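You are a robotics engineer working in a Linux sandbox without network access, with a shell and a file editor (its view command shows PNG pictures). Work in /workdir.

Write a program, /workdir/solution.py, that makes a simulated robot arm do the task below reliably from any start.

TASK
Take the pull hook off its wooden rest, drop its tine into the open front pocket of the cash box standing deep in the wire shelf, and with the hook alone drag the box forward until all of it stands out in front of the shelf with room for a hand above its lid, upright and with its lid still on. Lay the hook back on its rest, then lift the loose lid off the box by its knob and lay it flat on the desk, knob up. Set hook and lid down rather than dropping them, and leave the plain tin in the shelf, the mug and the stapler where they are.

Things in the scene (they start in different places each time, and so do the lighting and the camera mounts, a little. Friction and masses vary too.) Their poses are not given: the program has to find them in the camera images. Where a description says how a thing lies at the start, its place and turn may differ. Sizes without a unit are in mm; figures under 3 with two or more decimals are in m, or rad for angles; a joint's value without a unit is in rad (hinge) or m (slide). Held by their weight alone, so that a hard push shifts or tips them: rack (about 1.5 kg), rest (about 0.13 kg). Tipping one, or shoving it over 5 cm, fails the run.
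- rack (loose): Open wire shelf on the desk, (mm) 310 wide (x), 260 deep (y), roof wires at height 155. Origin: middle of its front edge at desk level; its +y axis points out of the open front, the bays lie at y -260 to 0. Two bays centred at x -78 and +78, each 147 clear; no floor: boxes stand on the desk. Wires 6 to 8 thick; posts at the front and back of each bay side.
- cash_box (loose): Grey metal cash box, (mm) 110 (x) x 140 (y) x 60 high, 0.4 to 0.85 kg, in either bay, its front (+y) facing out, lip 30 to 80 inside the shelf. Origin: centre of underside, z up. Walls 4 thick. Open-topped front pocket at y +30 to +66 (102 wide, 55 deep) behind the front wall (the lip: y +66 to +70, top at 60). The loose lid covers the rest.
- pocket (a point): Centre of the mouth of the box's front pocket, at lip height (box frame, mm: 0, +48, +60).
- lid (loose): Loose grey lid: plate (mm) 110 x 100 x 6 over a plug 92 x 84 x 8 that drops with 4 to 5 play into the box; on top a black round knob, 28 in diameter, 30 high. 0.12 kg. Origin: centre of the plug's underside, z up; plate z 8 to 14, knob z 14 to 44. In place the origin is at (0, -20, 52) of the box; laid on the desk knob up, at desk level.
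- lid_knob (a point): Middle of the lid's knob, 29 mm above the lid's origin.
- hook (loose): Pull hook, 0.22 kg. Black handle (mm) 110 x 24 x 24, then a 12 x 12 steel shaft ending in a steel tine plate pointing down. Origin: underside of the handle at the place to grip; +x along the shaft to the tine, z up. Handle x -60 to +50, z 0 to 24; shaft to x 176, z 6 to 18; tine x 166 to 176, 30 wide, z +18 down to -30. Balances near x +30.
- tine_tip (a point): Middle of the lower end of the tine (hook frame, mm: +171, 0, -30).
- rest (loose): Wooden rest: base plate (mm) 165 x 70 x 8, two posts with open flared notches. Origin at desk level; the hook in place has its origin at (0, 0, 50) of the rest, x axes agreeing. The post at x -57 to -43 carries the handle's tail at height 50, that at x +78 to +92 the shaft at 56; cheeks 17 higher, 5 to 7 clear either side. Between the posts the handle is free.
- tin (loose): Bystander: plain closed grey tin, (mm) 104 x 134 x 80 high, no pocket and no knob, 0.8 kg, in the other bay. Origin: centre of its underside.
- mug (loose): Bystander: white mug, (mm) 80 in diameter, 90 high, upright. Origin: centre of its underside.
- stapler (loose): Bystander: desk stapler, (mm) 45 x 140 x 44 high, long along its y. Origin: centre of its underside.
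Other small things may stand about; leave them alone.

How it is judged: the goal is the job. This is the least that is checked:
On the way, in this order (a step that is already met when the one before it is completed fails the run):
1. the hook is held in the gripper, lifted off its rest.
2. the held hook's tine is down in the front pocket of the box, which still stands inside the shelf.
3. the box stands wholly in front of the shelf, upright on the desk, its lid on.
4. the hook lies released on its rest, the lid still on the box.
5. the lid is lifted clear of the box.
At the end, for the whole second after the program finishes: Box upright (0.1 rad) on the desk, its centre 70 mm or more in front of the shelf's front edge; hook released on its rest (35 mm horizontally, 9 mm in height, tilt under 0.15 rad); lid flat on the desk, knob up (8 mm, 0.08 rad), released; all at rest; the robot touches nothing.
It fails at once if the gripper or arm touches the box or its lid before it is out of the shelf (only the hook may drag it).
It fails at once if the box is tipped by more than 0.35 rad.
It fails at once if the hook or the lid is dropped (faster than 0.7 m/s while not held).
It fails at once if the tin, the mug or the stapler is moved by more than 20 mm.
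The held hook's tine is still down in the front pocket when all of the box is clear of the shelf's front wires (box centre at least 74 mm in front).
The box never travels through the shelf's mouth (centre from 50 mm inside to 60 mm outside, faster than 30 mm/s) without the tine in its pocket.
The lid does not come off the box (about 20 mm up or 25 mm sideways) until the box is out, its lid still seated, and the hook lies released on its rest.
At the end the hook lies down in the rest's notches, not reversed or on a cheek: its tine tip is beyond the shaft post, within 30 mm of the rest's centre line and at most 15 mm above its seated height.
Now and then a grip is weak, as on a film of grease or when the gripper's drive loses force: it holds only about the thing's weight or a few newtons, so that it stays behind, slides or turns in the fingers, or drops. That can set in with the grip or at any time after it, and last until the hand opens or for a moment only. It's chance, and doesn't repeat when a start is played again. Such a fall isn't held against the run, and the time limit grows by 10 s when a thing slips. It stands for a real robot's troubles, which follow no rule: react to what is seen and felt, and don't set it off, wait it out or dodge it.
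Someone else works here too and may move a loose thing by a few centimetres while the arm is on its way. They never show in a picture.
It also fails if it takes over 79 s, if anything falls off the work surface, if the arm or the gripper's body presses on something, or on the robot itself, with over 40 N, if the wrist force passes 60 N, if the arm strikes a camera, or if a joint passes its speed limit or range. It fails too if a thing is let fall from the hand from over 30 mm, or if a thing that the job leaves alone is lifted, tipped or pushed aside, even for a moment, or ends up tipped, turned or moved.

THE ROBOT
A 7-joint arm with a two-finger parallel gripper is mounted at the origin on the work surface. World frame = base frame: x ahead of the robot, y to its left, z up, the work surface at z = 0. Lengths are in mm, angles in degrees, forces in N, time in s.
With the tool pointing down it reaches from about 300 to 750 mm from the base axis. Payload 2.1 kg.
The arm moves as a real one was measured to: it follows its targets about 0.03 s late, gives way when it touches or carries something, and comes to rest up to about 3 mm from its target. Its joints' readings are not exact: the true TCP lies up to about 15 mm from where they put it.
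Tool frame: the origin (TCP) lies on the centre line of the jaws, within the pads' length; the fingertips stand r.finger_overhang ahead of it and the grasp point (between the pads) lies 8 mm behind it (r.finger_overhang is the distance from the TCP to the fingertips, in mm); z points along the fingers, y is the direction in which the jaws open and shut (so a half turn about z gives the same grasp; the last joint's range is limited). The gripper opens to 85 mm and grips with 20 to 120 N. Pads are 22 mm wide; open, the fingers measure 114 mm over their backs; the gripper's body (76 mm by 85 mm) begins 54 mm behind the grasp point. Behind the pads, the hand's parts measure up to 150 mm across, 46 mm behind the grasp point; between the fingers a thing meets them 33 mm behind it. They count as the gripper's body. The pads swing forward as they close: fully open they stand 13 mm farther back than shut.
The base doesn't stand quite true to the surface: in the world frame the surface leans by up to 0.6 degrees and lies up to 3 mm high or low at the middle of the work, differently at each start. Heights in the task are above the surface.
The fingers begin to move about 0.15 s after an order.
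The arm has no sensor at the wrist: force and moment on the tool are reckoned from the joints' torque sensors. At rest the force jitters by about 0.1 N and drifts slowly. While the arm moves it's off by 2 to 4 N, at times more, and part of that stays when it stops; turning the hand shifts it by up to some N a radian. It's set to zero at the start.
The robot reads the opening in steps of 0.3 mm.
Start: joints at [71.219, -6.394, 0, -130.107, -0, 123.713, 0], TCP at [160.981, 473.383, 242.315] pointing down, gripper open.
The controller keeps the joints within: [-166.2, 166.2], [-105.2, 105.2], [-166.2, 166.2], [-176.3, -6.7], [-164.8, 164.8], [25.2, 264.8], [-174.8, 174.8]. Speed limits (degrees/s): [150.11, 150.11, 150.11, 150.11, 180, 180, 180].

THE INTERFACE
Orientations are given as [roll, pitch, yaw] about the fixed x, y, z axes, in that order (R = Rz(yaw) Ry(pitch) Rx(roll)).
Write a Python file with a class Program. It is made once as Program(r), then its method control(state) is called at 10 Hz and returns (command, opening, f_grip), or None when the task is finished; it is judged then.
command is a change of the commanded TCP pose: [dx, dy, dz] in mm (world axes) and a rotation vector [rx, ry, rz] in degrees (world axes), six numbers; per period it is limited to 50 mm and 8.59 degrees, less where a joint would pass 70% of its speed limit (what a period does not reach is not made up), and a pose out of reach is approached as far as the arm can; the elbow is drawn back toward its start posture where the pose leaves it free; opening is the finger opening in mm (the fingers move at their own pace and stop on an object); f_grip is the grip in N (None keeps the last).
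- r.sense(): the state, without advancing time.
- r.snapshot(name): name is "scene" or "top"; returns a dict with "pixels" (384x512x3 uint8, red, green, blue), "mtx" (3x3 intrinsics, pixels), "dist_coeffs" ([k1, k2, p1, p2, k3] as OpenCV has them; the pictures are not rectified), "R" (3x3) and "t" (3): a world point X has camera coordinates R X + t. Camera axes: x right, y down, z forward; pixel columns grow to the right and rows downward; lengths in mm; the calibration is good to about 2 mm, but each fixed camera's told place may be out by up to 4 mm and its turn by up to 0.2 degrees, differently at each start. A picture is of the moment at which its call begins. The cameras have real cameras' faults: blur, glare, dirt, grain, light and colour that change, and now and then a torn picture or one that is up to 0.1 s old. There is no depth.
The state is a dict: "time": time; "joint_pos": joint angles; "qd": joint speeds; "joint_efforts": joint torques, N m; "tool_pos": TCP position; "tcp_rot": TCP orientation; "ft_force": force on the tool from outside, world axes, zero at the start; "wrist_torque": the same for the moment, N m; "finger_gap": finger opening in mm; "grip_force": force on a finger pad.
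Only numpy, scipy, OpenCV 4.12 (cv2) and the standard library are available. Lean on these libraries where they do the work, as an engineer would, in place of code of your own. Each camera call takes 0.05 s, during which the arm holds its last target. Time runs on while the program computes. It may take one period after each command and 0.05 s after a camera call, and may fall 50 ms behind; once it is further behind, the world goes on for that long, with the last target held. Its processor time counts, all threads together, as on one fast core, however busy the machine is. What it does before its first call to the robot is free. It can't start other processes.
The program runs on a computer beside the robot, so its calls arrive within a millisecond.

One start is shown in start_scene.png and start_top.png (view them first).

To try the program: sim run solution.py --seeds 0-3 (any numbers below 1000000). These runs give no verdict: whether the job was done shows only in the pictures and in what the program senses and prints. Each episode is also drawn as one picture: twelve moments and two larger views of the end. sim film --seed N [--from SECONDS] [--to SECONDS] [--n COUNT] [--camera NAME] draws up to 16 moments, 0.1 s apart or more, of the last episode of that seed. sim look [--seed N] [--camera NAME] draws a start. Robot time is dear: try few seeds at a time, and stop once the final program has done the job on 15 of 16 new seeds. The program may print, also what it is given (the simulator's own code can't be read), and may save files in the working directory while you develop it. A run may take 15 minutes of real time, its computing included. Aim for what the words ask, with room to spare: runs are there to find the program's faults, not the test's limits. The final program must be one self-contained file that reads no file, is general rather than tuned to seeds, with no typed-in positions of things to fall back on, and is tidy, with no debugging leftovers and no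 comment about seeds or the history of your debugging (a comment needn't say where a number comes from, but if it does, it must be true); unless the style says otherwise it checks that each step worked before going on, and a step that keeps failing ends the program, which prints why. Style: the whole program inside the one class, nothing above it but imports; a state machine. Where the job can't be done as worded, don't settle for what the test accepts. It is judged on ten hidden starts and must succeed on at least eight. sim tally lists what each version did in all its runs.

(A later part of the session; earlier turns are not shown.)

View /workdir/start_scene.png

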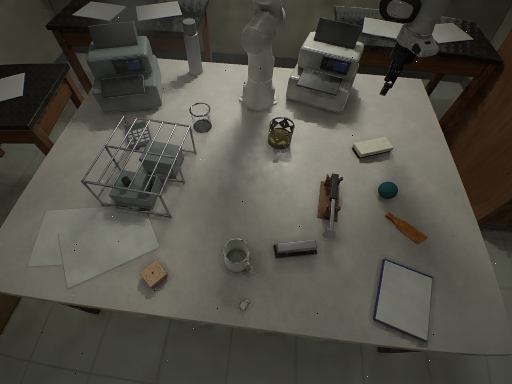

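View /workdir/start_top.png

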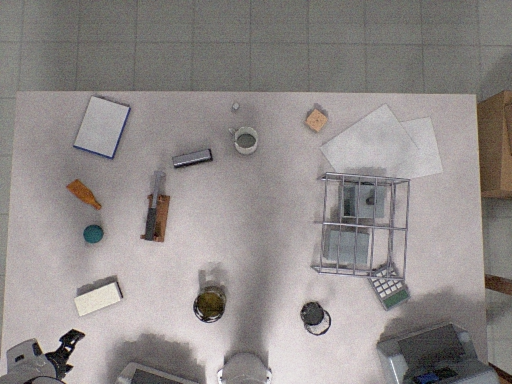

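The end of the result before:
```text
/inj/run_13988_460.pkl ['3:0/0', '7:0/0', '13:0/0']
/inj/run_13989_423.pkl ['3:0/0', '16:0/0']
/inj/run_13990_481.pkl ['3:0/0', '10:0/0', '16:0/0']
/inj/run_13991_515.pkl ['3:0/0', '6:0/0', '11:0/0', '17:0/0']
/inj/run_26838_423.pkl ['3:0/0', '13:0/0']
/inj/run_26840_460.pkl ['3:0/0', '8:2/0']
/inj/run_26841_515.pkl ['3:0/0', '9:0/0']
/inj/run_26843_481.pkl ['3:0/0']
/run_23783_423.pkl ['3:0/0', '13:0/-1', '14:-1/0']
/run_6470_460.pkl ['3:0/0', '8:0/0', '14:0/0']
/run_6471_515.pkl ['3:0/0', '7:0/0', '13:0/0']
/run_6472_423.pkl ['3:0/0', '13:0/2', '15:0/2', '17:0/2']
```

```bash
cd /workdir && awk 'length>120' solution.py; grep -n -i 'dbg\|debug\|seed' solution.py; python3 -m pyflakes solution.py 2>&1 | head; sim run solution.py --seeds 100-103 | cut -c1-250
```

```text
seed 100: ran (42.37 s, 1.77 s of it while the program computed)
  peaks (forces smoothed over 0.04 s; joint_speed as a share of its limit): {'wrist_N': 6.08, 'joint_speed': 0.38}
  printed:
    Done: the box is out, the hook is on its rest and the lid lies on the desk
seed 101: ran (52.83 s, 2.52 s of it while the program computed)
  peaks (forces smoothed over 0.04 s; joint_speed as a share of its limit): {'wrist_N': 7.72, 'joint_speed': 0.37}
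  printed:
    Done: the box is out, the hook is on its rest and the lid lies on the desk
seed 102: ran (46.33 s, 2.02 s of it while the program computed)
  peaks (forces smoothed over 0.04 s; joint_speed as a share of its limit): {'wrist_N': 4.78, 'joint_speed': 0.35}
  printed:
    Done: the box is out, the hook is on its rest and the lid lies on the desk
seed 103: ran (43.01 s, 2.01 s of it while the program computed)
  peaks (forces smoothed over 0.04 s; joint_speed as a share of its limit): {'wrist_N': 7.35, 'joint_speed': 0.41}
  printed:
    Done: the box is out, the hook is on its rest and the lid lies on the desk
seed 100 drawn, picture: /workdir/pics/film_91_100.png
seed 101 drawn, picture: /workdir/pics/film_91_101.png
seed 102 drawn, picture: /workdir/pics/film_91_102.png
seed 103 drawn, picture: /workdir/pics/film_91_103.png
4 run
```

```bash
cd /workdir && sim tally | tail -25; cat > dev/ends.py <<'E'
import sys,cv2,numpy as np,glob
rows=[]
for f in sys.argv[1:]:
    im=cv2.imread(f); h=im.shape[0]
    start=cv2.resize(im[:225,:300],(600,450),interpolation=cv2.INTER_CUBIC)
    rows.append(np.hstack([start,im[h-450:]]))
cv2.imwrite('/workdir/pics/z.png',np.vstack(rows))
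E
python3 dev/ends.py pics/film_91_10{0,1,2,3}.png
```

View /workdir/pics/z.png

```text
versions 1-1: 16 runs
version 2, dev/exp.py: 2 runs, on seeds 5-6; peak wrist force 4 N, highest fall 0 mm, largest shift of a thing to be left alone 0 mm
version 3, dev/exp.py: 1 runs, on seeds 3; peak wrist force 4 N, highest fall 0 mm, largest shift of a thing to be left alone 0 mm
version 4, dev/cap.py: 40 runs, on seeds 16-55; peak wrist force 0 N, highest fall 0 mm, largest shift of a thing to be left alone 0 mm
version 5, dev/run.py: 9 runs, on seeds 0-3,5-9; peak wrist force 14 N, highest fall 0 mm, largest shift of a thing to be left alone 0 mm
version 6, dev/run.py: 3 runs, on seeds 16,31-32; peak wrist force 7 N, highest fall 7 mm, largest shift of a thing to be left alone 0 mm
version 7, dev/run.py: 2 runs, on seeds 27,52; peak wrist force 7 N, highest fall 0 mm, largest shift of a thing to be left alone 11 mm
version 8, dev/run.py: 2 runs, on seeds 27,52; peak wrist force 9 N, highest fall 14 mm, largest shift of a thing to be left alone 0 mm
version 9, dev/run.py: 4 runs, on seeds 0-3; peak wrist force 18 N, highest fall 97 mm, largest shift of a thing to be left alone 0 mm
version 10, dev/run.py: 4 runs, on seeds 0-3; peak wrist force 7 N, highest fall 100 mm, largest shift of a thing to be left alone 0 mm
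version 11, dev/run.py: 3 runs, on seeds 0-2; peak wrist force 9 N, highest fall 100 mm, largest shift of a thing to be left alone 0 mm
version 12, dev/run.py: 1 runs, on seeds 1; peak wrist force 6 N, highest fall 93 mm, largest shift of a thing to be left alone 0 mm
version 13, solution.py as it stands: 4 runs, on seeds 100-103; peak wrist force 8 N, highest fall 0 mm, largest shift of a thing to be left alone 0 mm
```

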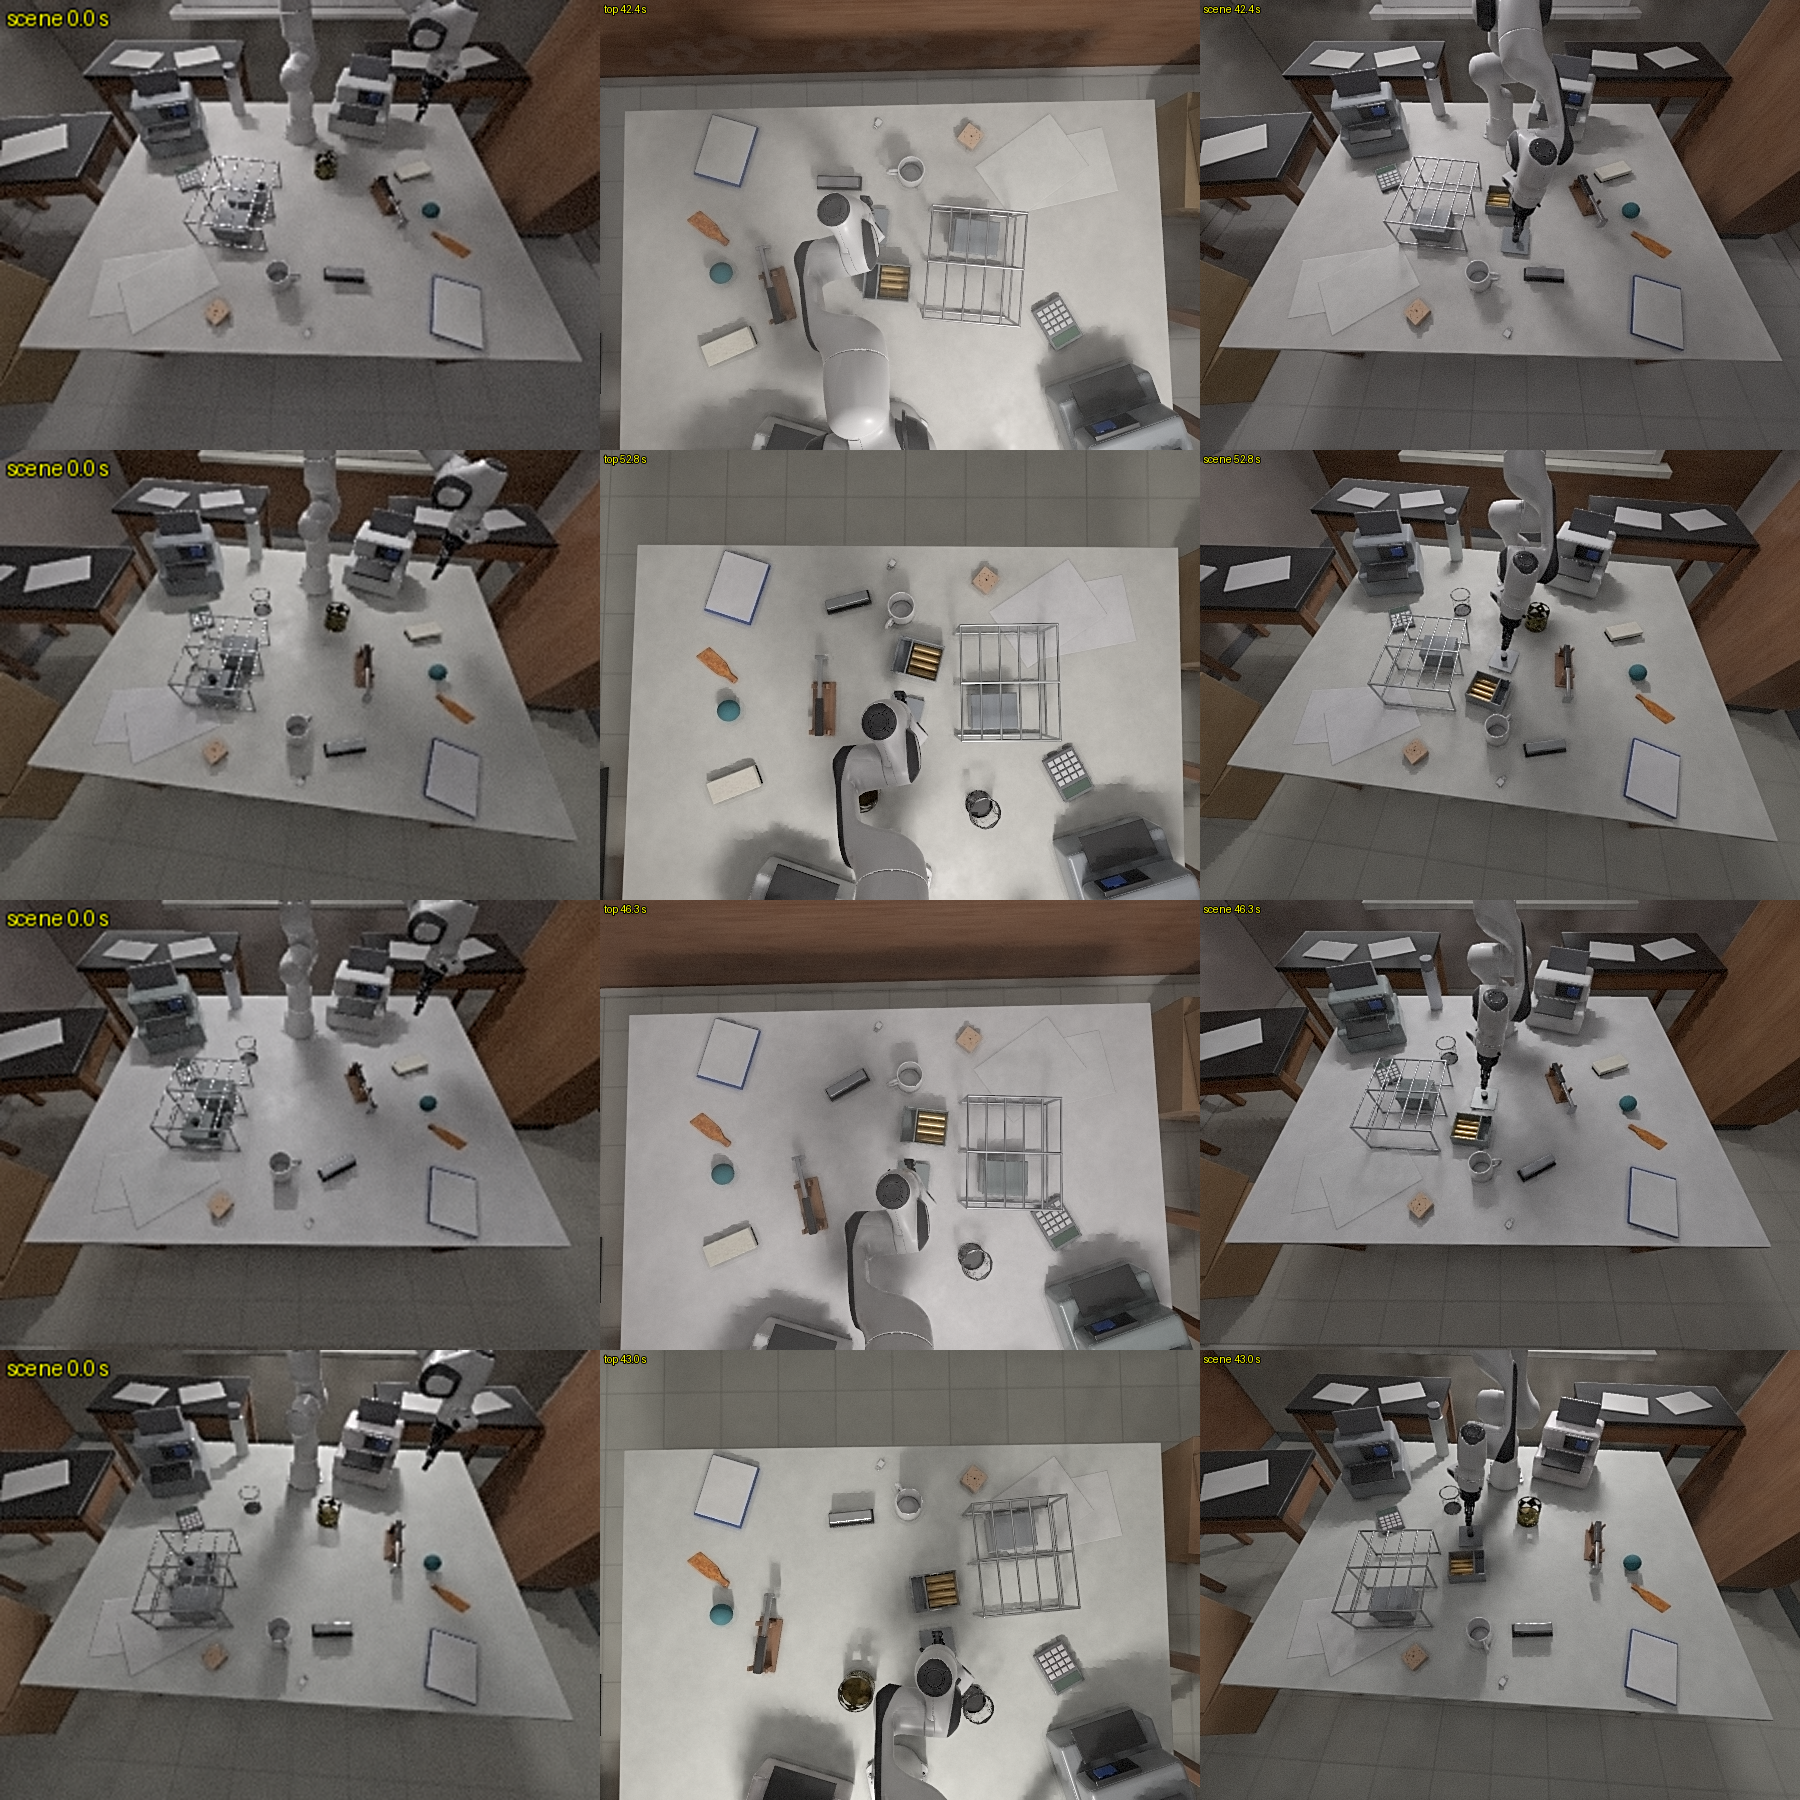

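```bash
cd /workdir && sim run solution.py --seeds 104-107 | cut -c1-250 | tee /tmp/o; sim tally | tail -1; python3 dev/ends.py $(grep -o '/workdir/pics/film.*png' /tmp/o)
```

View /workdir/pics/z.png

```text
seed 104: ran (45.72 s, 1.92 s of it while the program computed)
  peaks (forces smoothed over 0.04 s; joint_speed as a share of its limit): {'wrist_N': 7.42, 'joint_speed': 0.32}
  printed:
    raise_hook: the grip on the hook is weak
    Done: the box is out, the hook is on its rest and the lid lies on the desk
seed 105: ran (45.63 s, 2.43 s of it while the program computed)
  peaks (forces smoothed over 0.04 s; joint_speed as a share of its limit): {'wrist_N': 7.7, 'joint_speed': 0.31}
  printed:
    Done: the box is out, the hook is on its rest and the lid lies on the desk
seed 106: ran (47.41 s, 2.01 s of it while the program computed)
  peaks (forces smoothed over 0.04 s; joint_speed as a share of its limit): {'wrist_N': 7.34, 'joint_speed': 0.39}
  printed:
    lift_lid: the grip on the lid is weak
    Done: the box is out, the hook is on its rest and the lid lies on the desk
seed 107: ran (40.61 s, 1.81 s of it while the program computed)
  peaks (forces smoothed over 0.04 s; joint_speed as a share of its limit): {'wrist_N': 4.83, 'joint_speed': 0.33}
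  printed:
    Done: the box is out, the hook is on its rest and the lid lies on the desk
seed 104 drawn, picture: /workdir/pics/film_95_104.png
seed 105 drawn, picture: /workdir/pics/film_95_105.png
seed 106 drawn, picture: /workdir/pics/film_95_106.png
seed 107 drawn, picture: /workdir/pics/film_95_107.png
4 run
version 13, solution.py as it stands: 8 runs, on seeds 100-107; peak wrist force 8 N, highest fall 0 mm, largest shift of a thing to be left alone 0 mm
```

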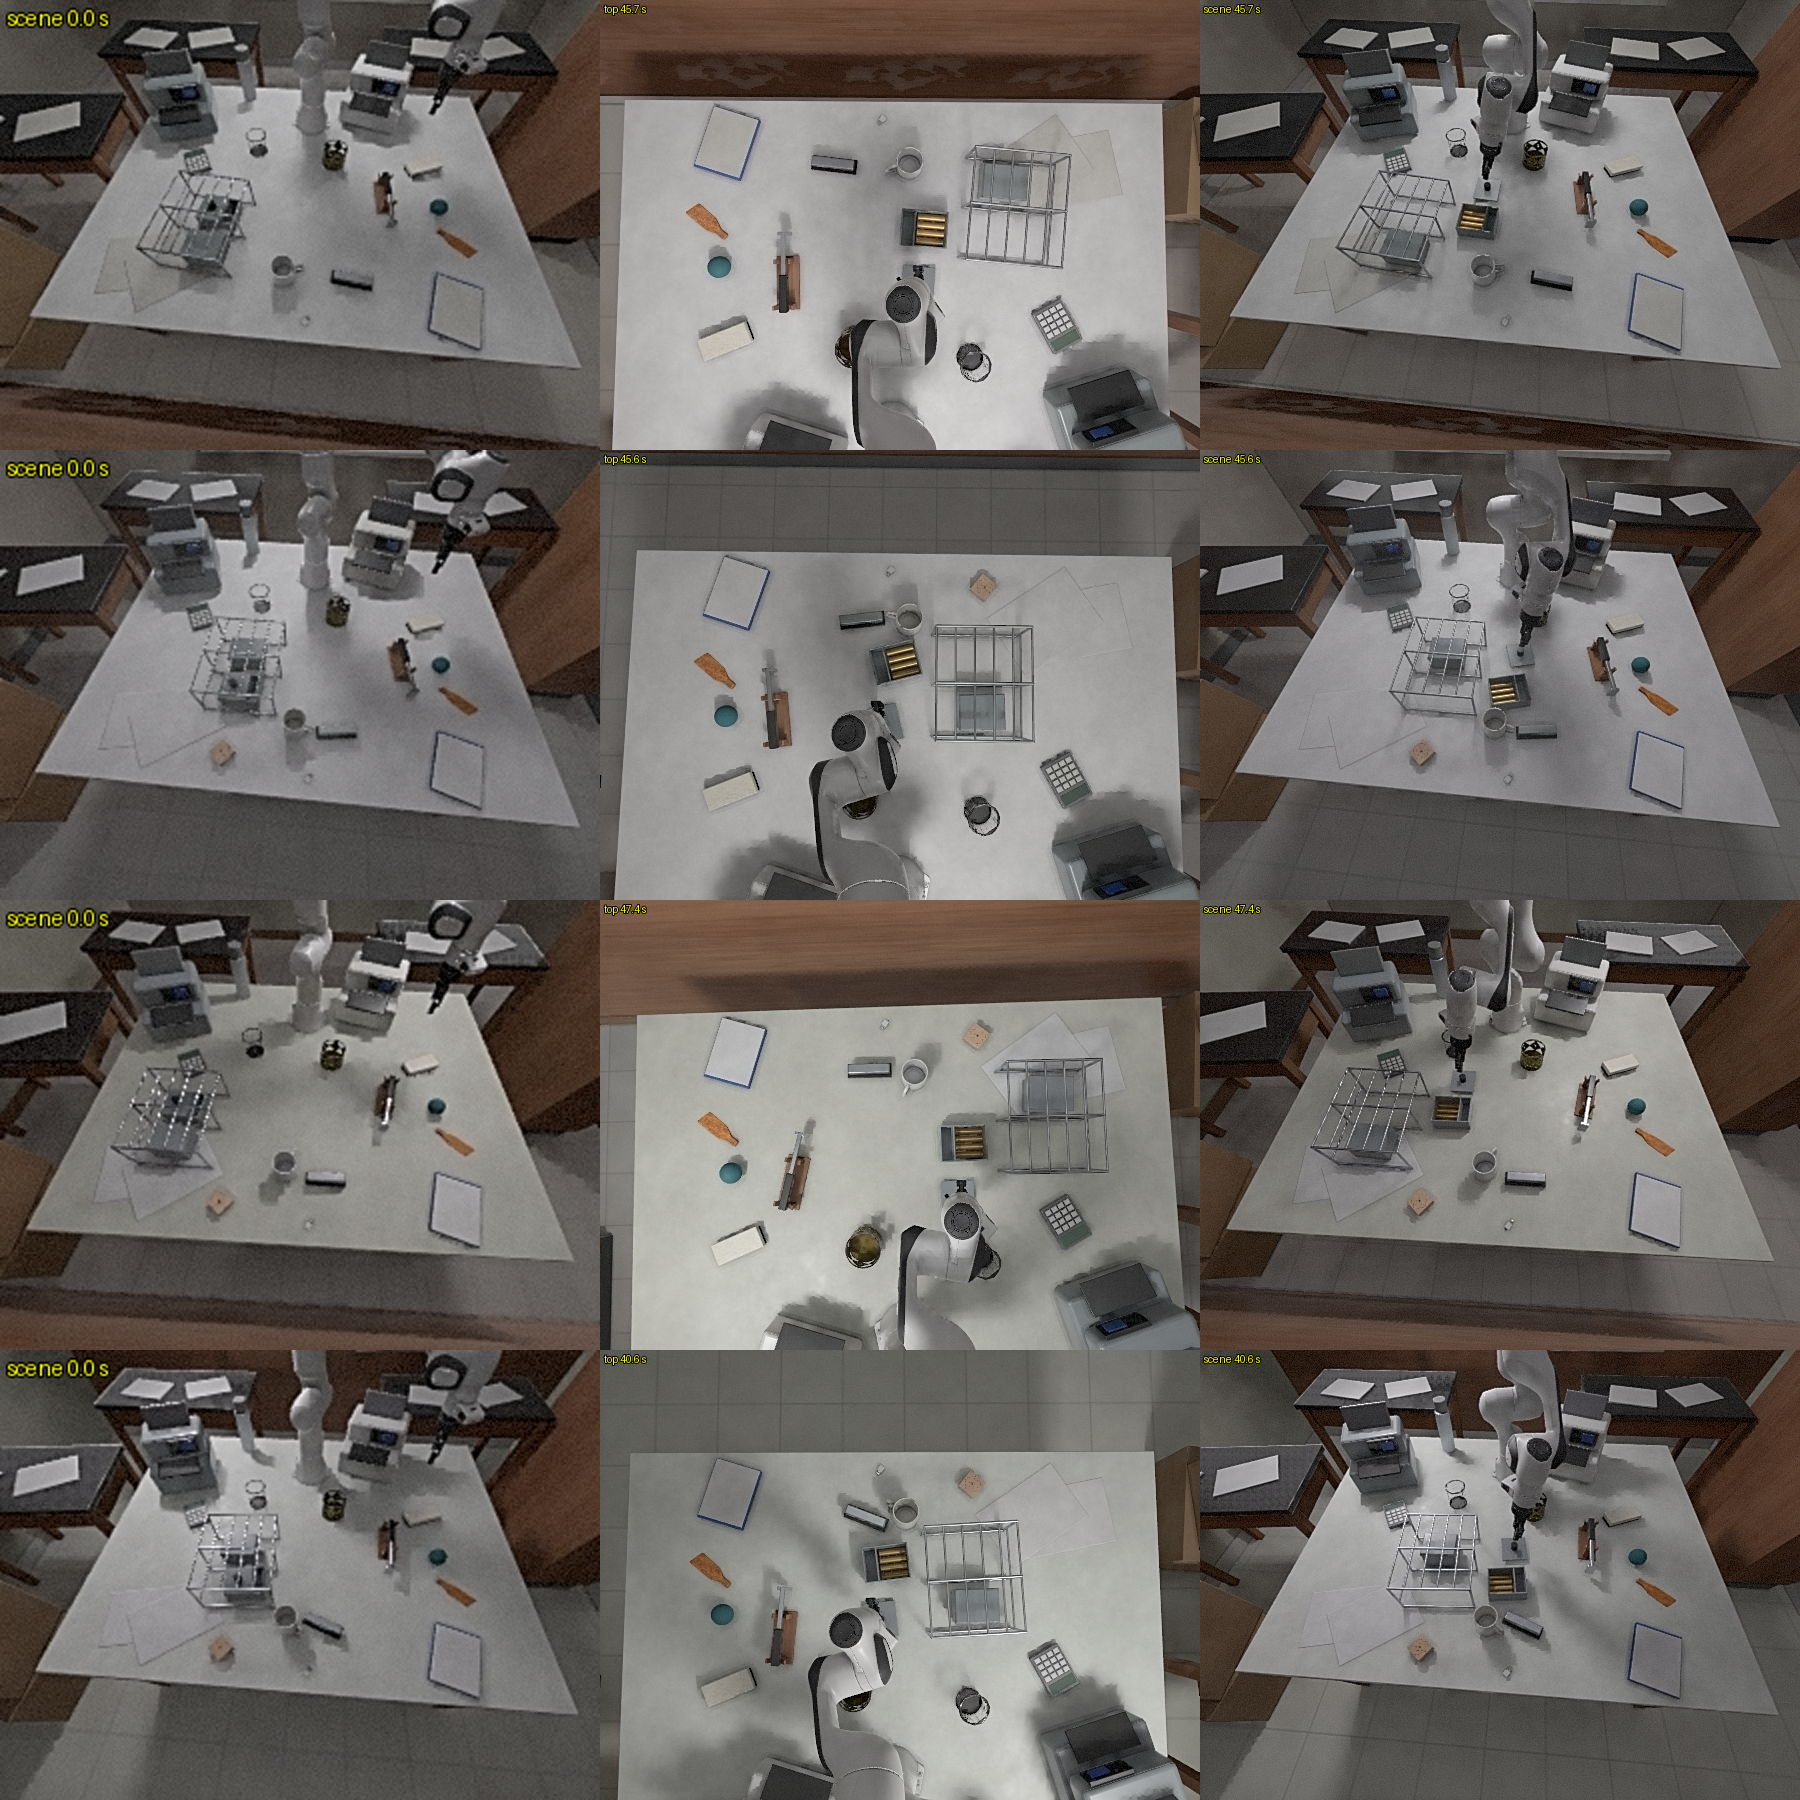

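```bash
cd /workdir && sim run solution.py --seeds 108-111 | cut -c1-250 | tee /tmp/o; sim tally | tail -1; python3 dev/ends.py $(grep -o '/workdir/pics/film.*png' /tmp/o)
```

View /workdir/pics/z.png

```text
seed 108: ran (45.76 s, 1.86 s of it while the program computed)
  peaks (forces smoothed over 0.04 s; joint_speed as a share of its limit): {'wrist_N': 5.45, 'joint_speed': 0.35}
  printed:
    raise_hook: the grip on the hook is weak
    Done: the box is out, the hook is on its rest and the lid lies on the desk
seed 109: ran (42.21 s, 1.91 s of it while the program computed)
  peaks (forces smoothed over 0.04 s; joint_speed as a share of its limit): {'wrist_N': 5.13, 'joint_speed': 0.35}
  printed:
    Done: the box is out, the hook is on its rest and the lid lies on the desk
seed 110: ran (41.48 s, 1.78 s of it while the program computed)
  peaks (forces smoothed over 0.04 s; joint_speed as a share of its limit): {'wrist_N': 7.68, 'joint_speed': 0.41}
  printed:
    Done: the box is out, the hook is on its rest and the lid lies on the desk
seed 111: ran (51.99 s, 2.29 s of it while the program computed)
  peaks (forces smoothed over 0.04 s; joint_speed as a share of its limit): {'wrist_N': 6.02, 'joint_speed': 0.49}
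  printed:
    Done: the box is out, the hook is on its rest and the lid lies on the desk
seed 108 drawn, picture: /workdir/pics/film_99_108.png
seed 109 drawn, picture: /workdir/pics/film_99_109.png
seed 110 drawn, picture: /workdir/pics/film_99_110.png
seed 111 drawn, picture: /workdir/pics/film_99_111.png
4 run
version 13, solution.py as it stands: 12 runs, on seeds 100-111; peak wrist force 8 N, highest fall 0 mm, largest shift of a thing to be left alone 0 mm
```

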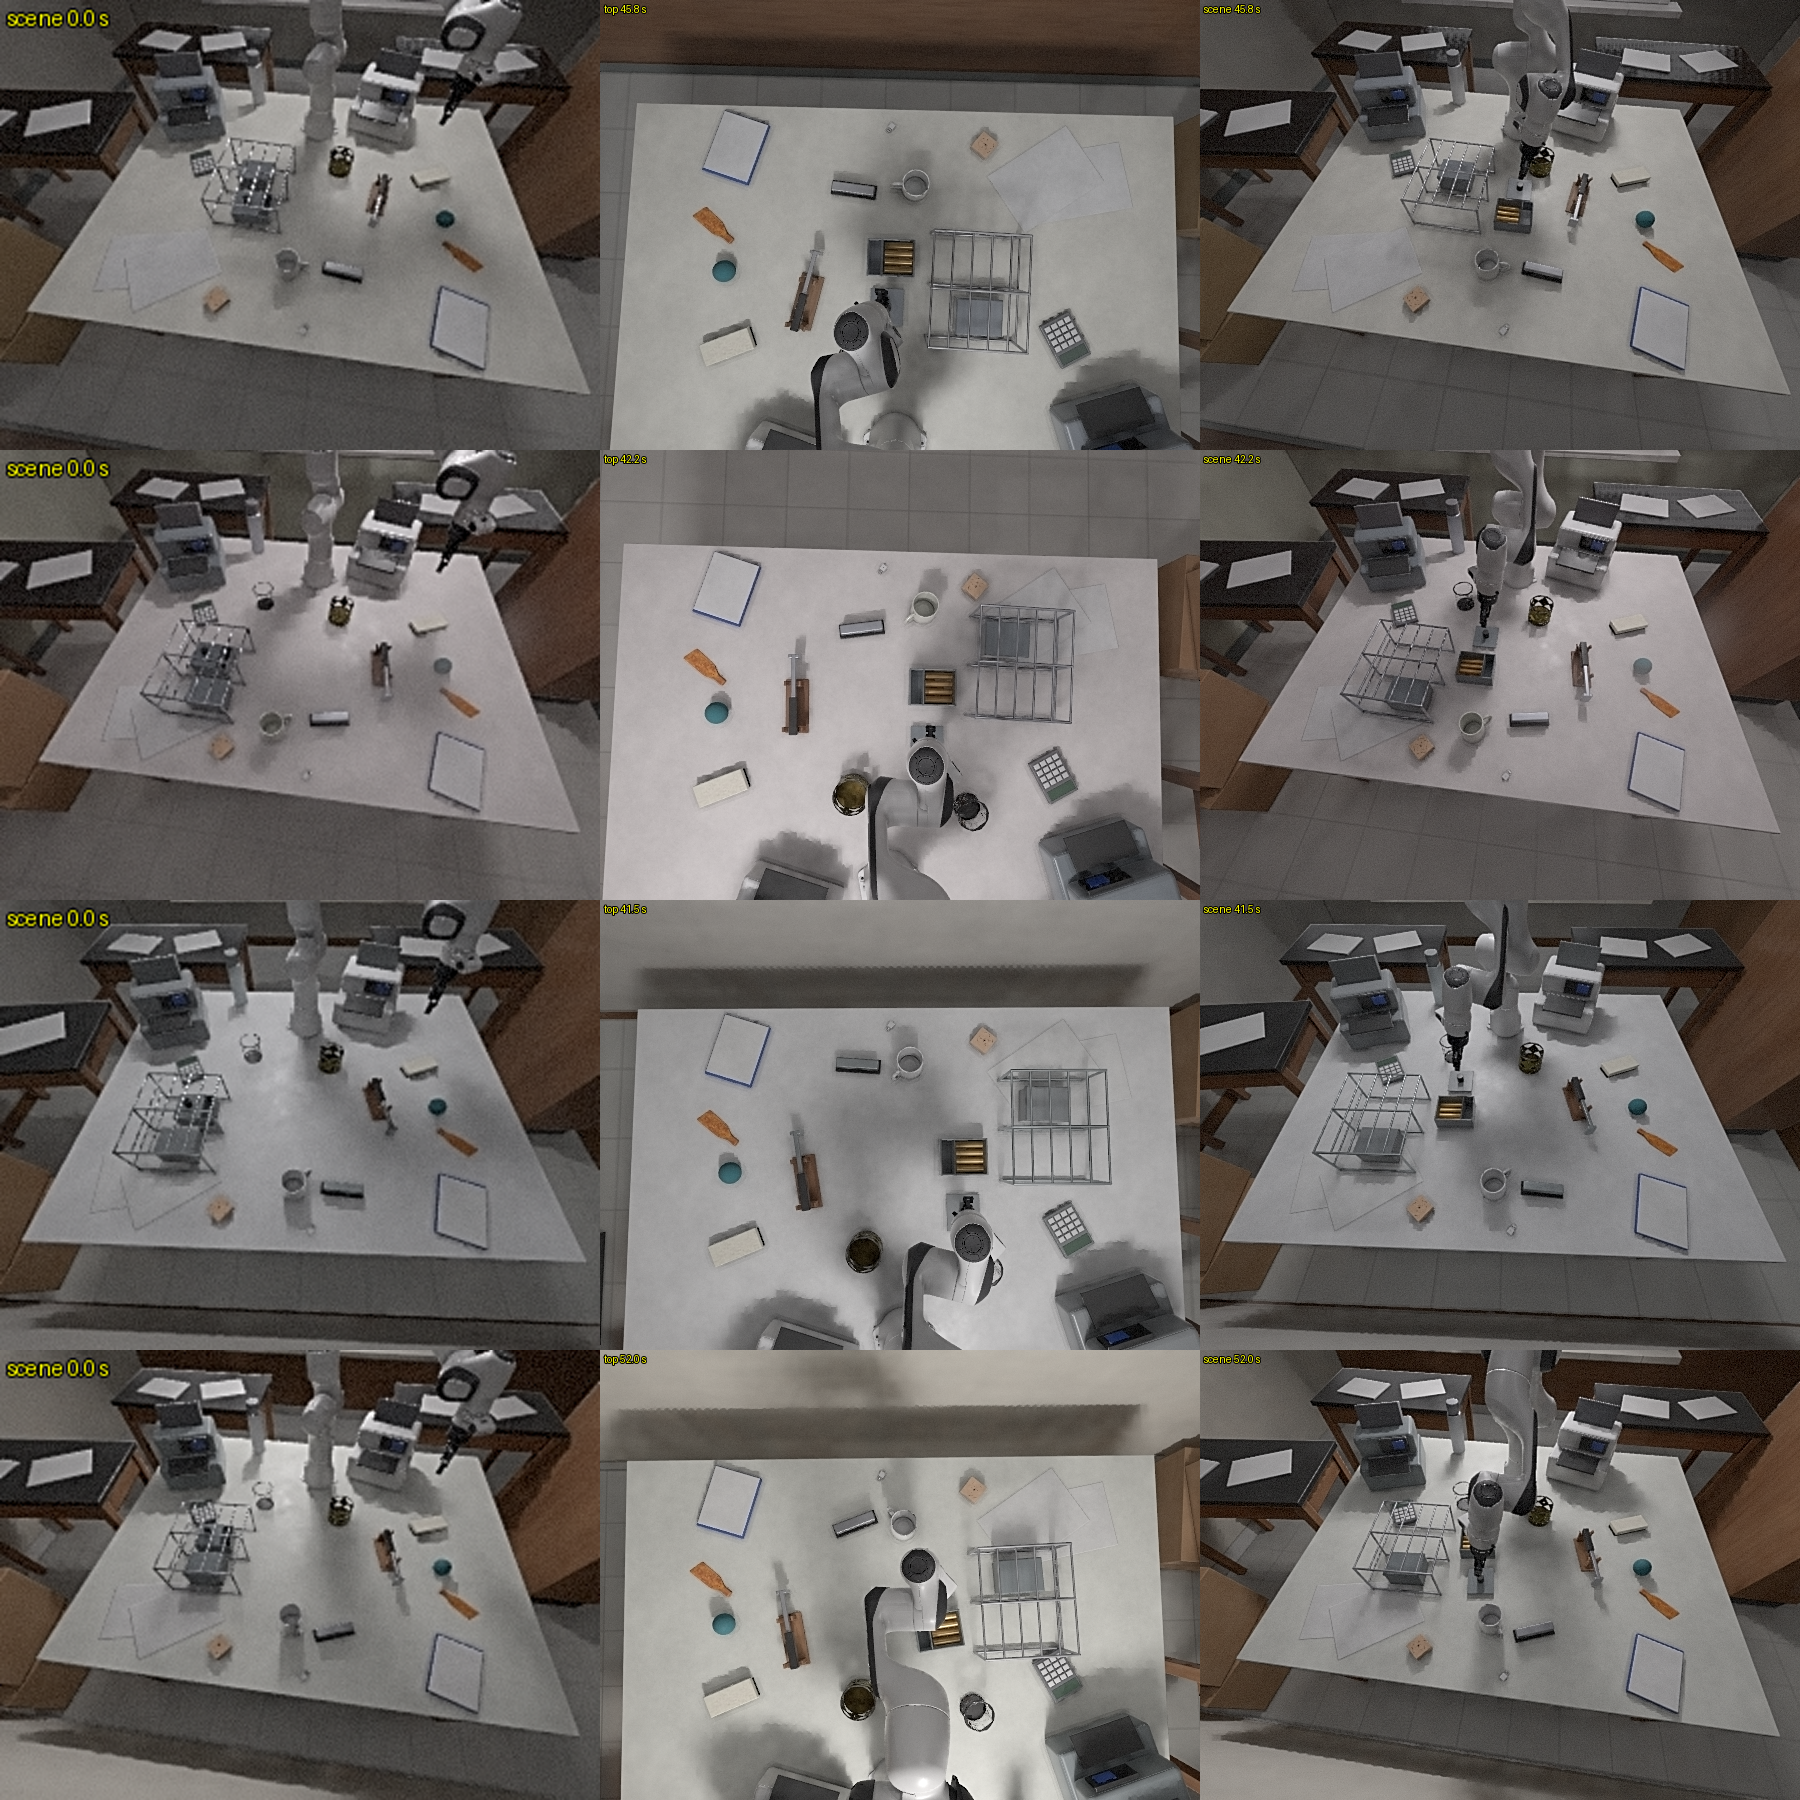

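View /workdir/pics/film_99_111.png

```bash
cd /workdir && sim run solution.py --seeds 112-115 | cut -c1-250 | tee /tmp/o; sim tally | tail -1; python3 dev/ends.py $(grep -o '/workdir/pics/film.*png' /tmp/o)
```

View /workdir/pics/z.png

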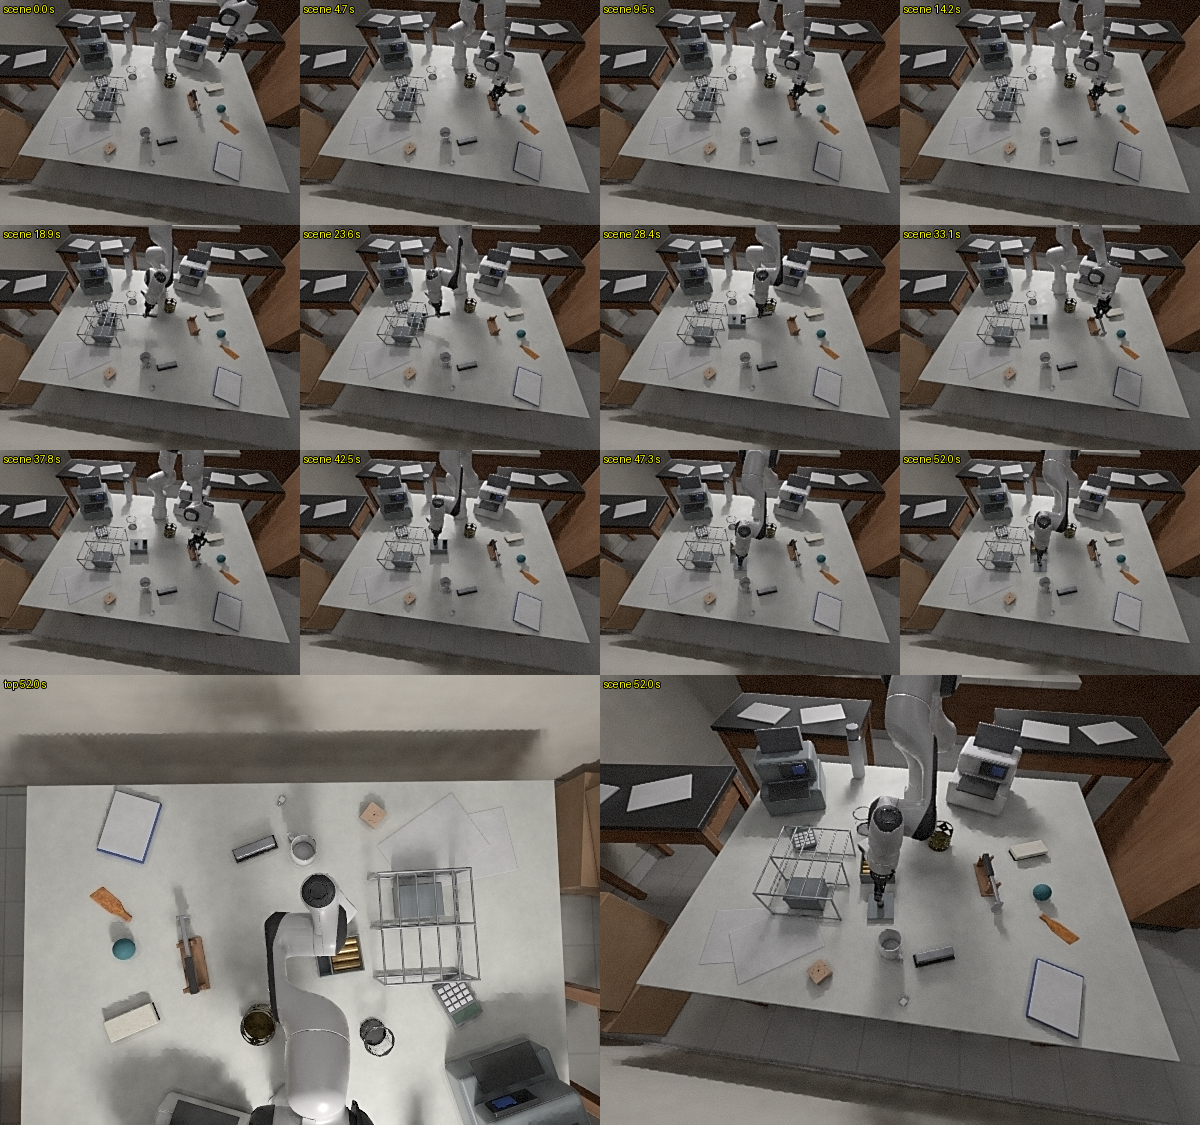

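```text
seed 112: ran (41.32 s, 1.82 s of it while the program computed)
  peaks (forces smoothed over 0.04 s; joint_speed as a share of its limit): {'wrist_N': 5.14, 'joint_speed': 0.36}
  printed:
    Done: the box is out, the hook is on its rest and the lid lies on the desk
seed 113: ran (42.07 s, 1.87 s of it while the program computed)
  peaks (forces smoothed over 0.04 s; joint_speed as a share of its limit): {'wrist_N': 6.03, 'joint_speed': 0.34}
  printed:
    Done: the box is out, the hook is on its rest and the lid lies on the desk
seed 114: ran (42.1 s, 1.9 s of it while the program computed)
  peaks (forces smoothed over 0.04 s; joint_speed as a share of its limit): {'wrist_N': 6.42, 'joint_speed': 0.48}
  printed:
    Done: the box is out, the hook is on its rest and the lid lies on the desk
seed 115: ran (40.61 s, 1.81 s of it while the program computed)
  peaks (forces smoothed over 0.04 s; joint_speed as a share of its limit): {'wrist_N': 7.12, 'joint_speed': 0.34}
  printed:
    Done: the box is out, the hook is on its rest and the lid lies on the desk
seed 112 drawn, picture: /workdir/pics/film_103_112.png
seed 113 drawn, picture: /workdir/pics/film_103_113.png
seed 114 drawn, picture: /workdir/pics/film_103_114.png
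seed 115 drawn, picture: /workdir/pics/film_103_115.png
4 run
version 13, solution.py as it stands: 16 runs, on seeds 100-115; peak wrist force 8 N, highest fall 0 mm, largest shift of a thing to be left alone 0 mm
```

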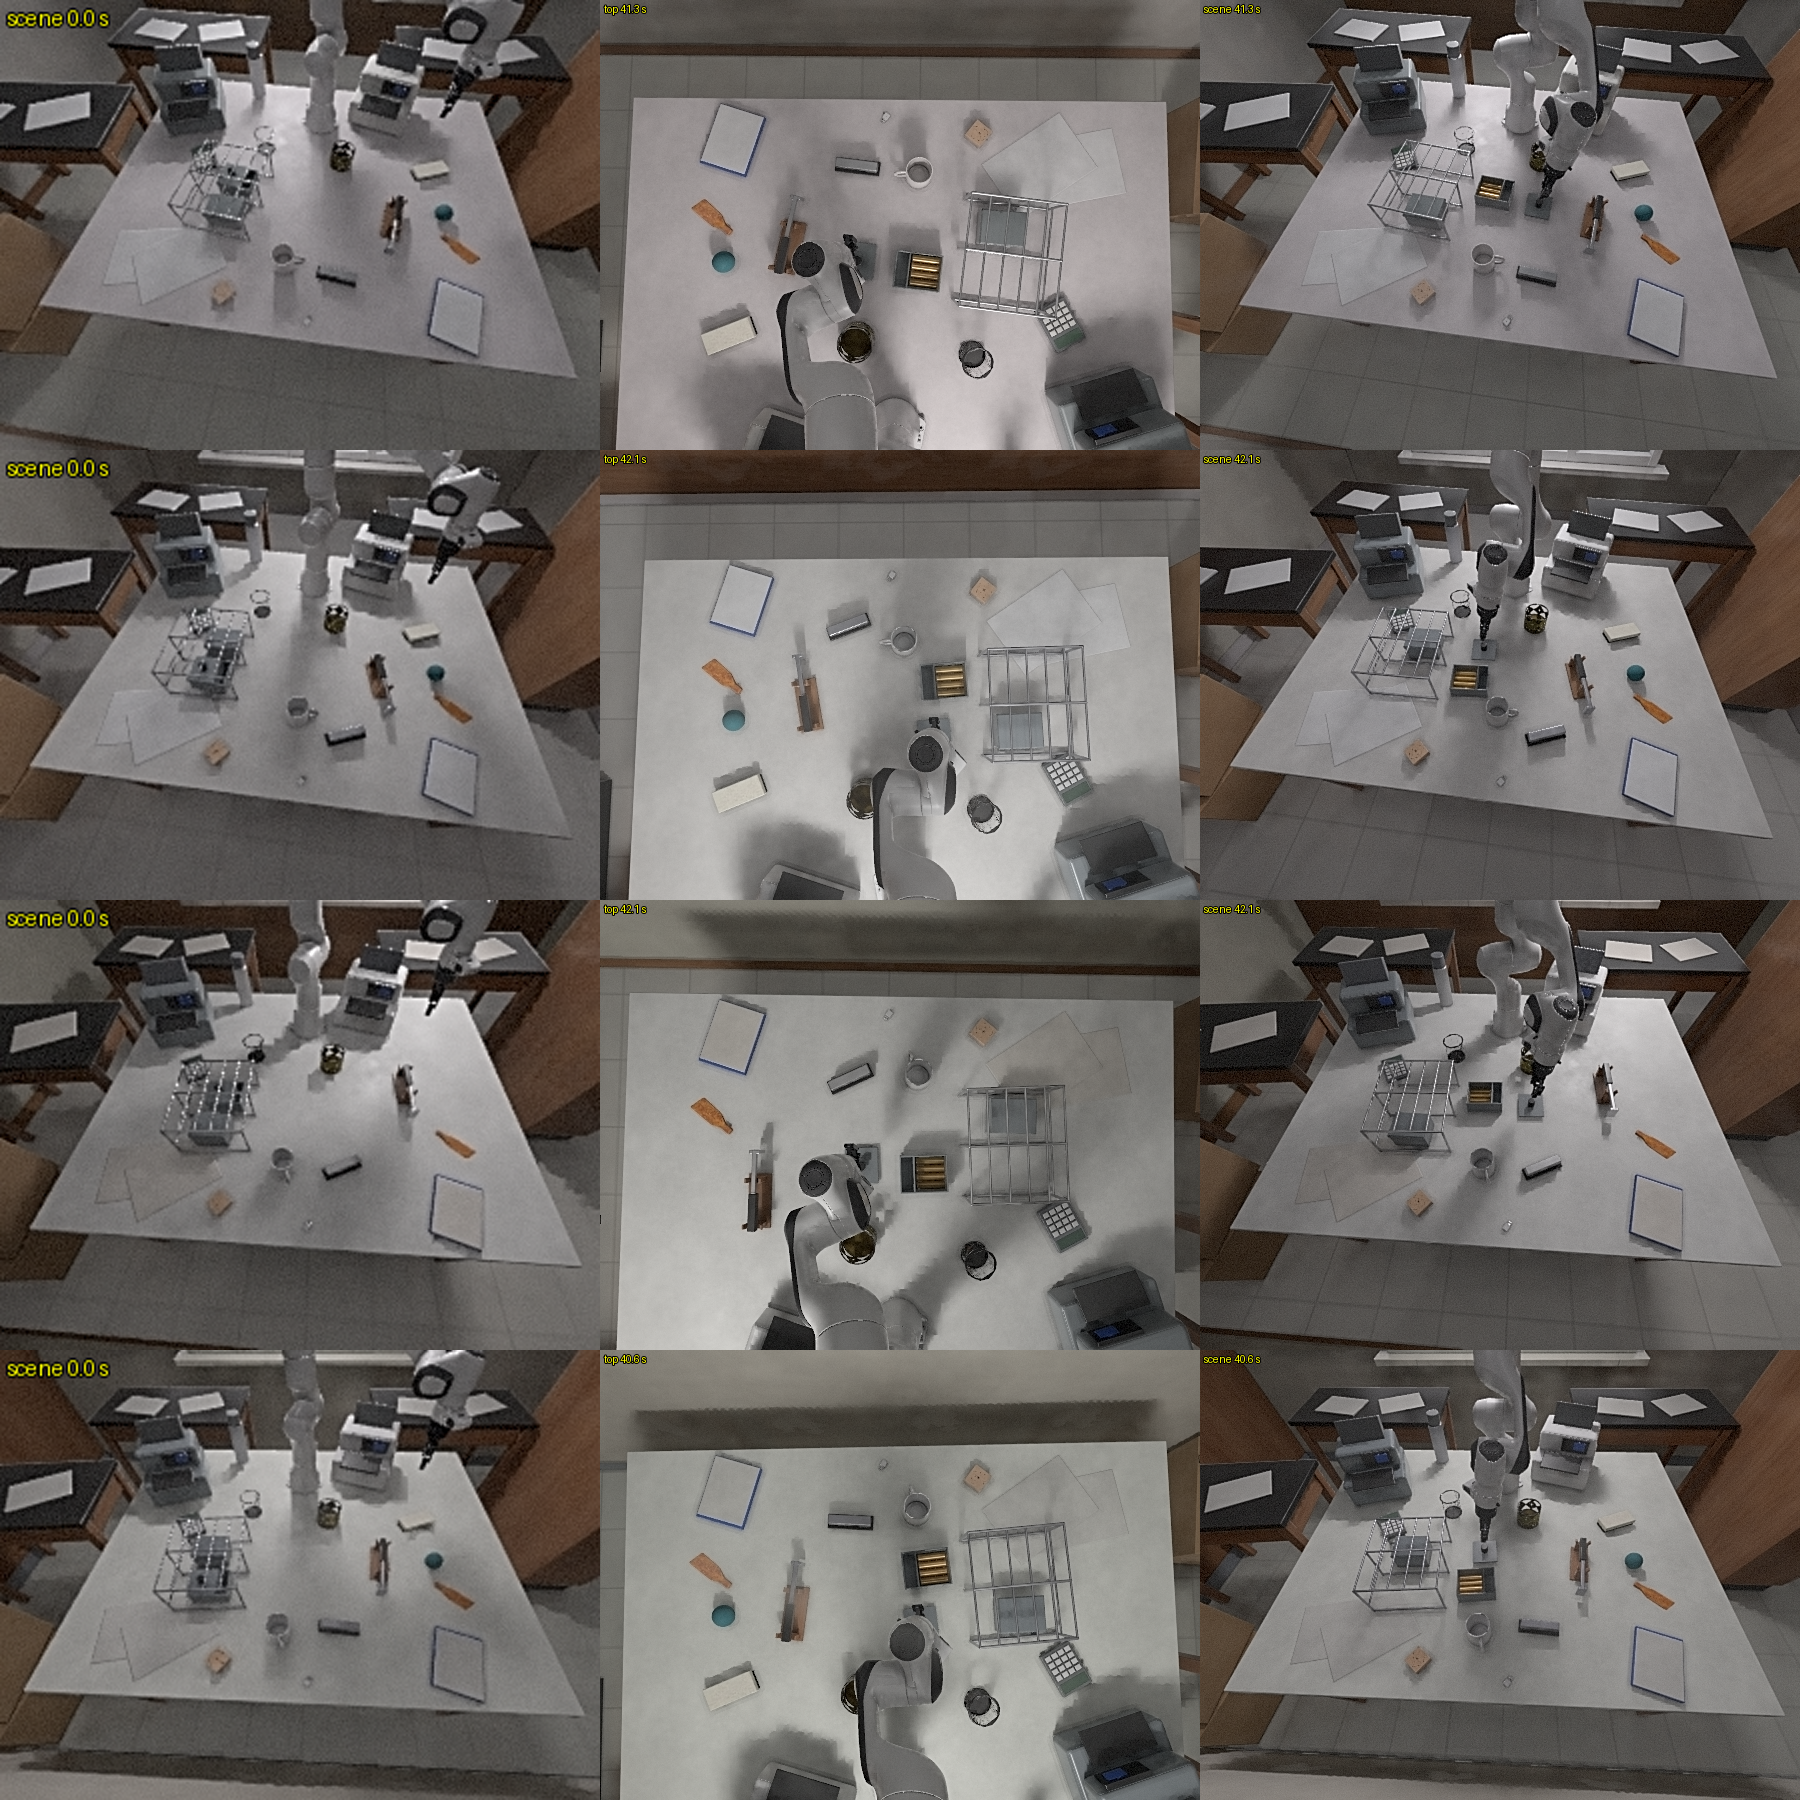

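```bash
cd /workdir && sim film --seed 111 --from 5 --to 17 --n 12 | tee /tmp/o; cp $(grep -o '/workdir/pics/[^ ]*png' /tmp/o | head -1) pics/z.png; head -8 solution.py; grep -n "print(\|open(" solution.py; wc -l solution.py
```

View /workdir/pics/z.png

```text
picture: /workdir/pics/part_1_111.png
import itertools

import cv2
import numpy as np
from scipy.spatial import ConvexHull
from scipy.spatial.transform import Rotation


94:            print(f"Stopping, {self.state} keeps failing: {why}")
96:        print(f"{self.state}: {why}")
383:        print("Done: the box is out, the hook is on its rest and the lid lies on the desk")
400:            print("Stopping: the box cannot pass what stands before the shelf without pushing it")
1309 solution.py
```

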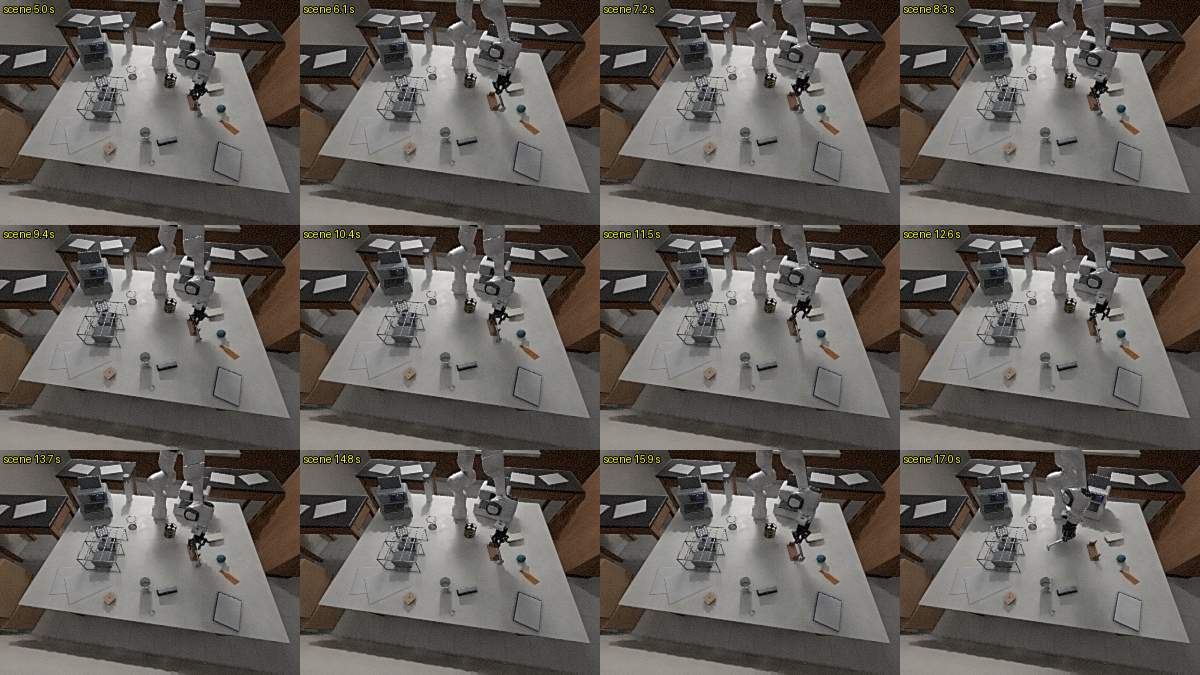

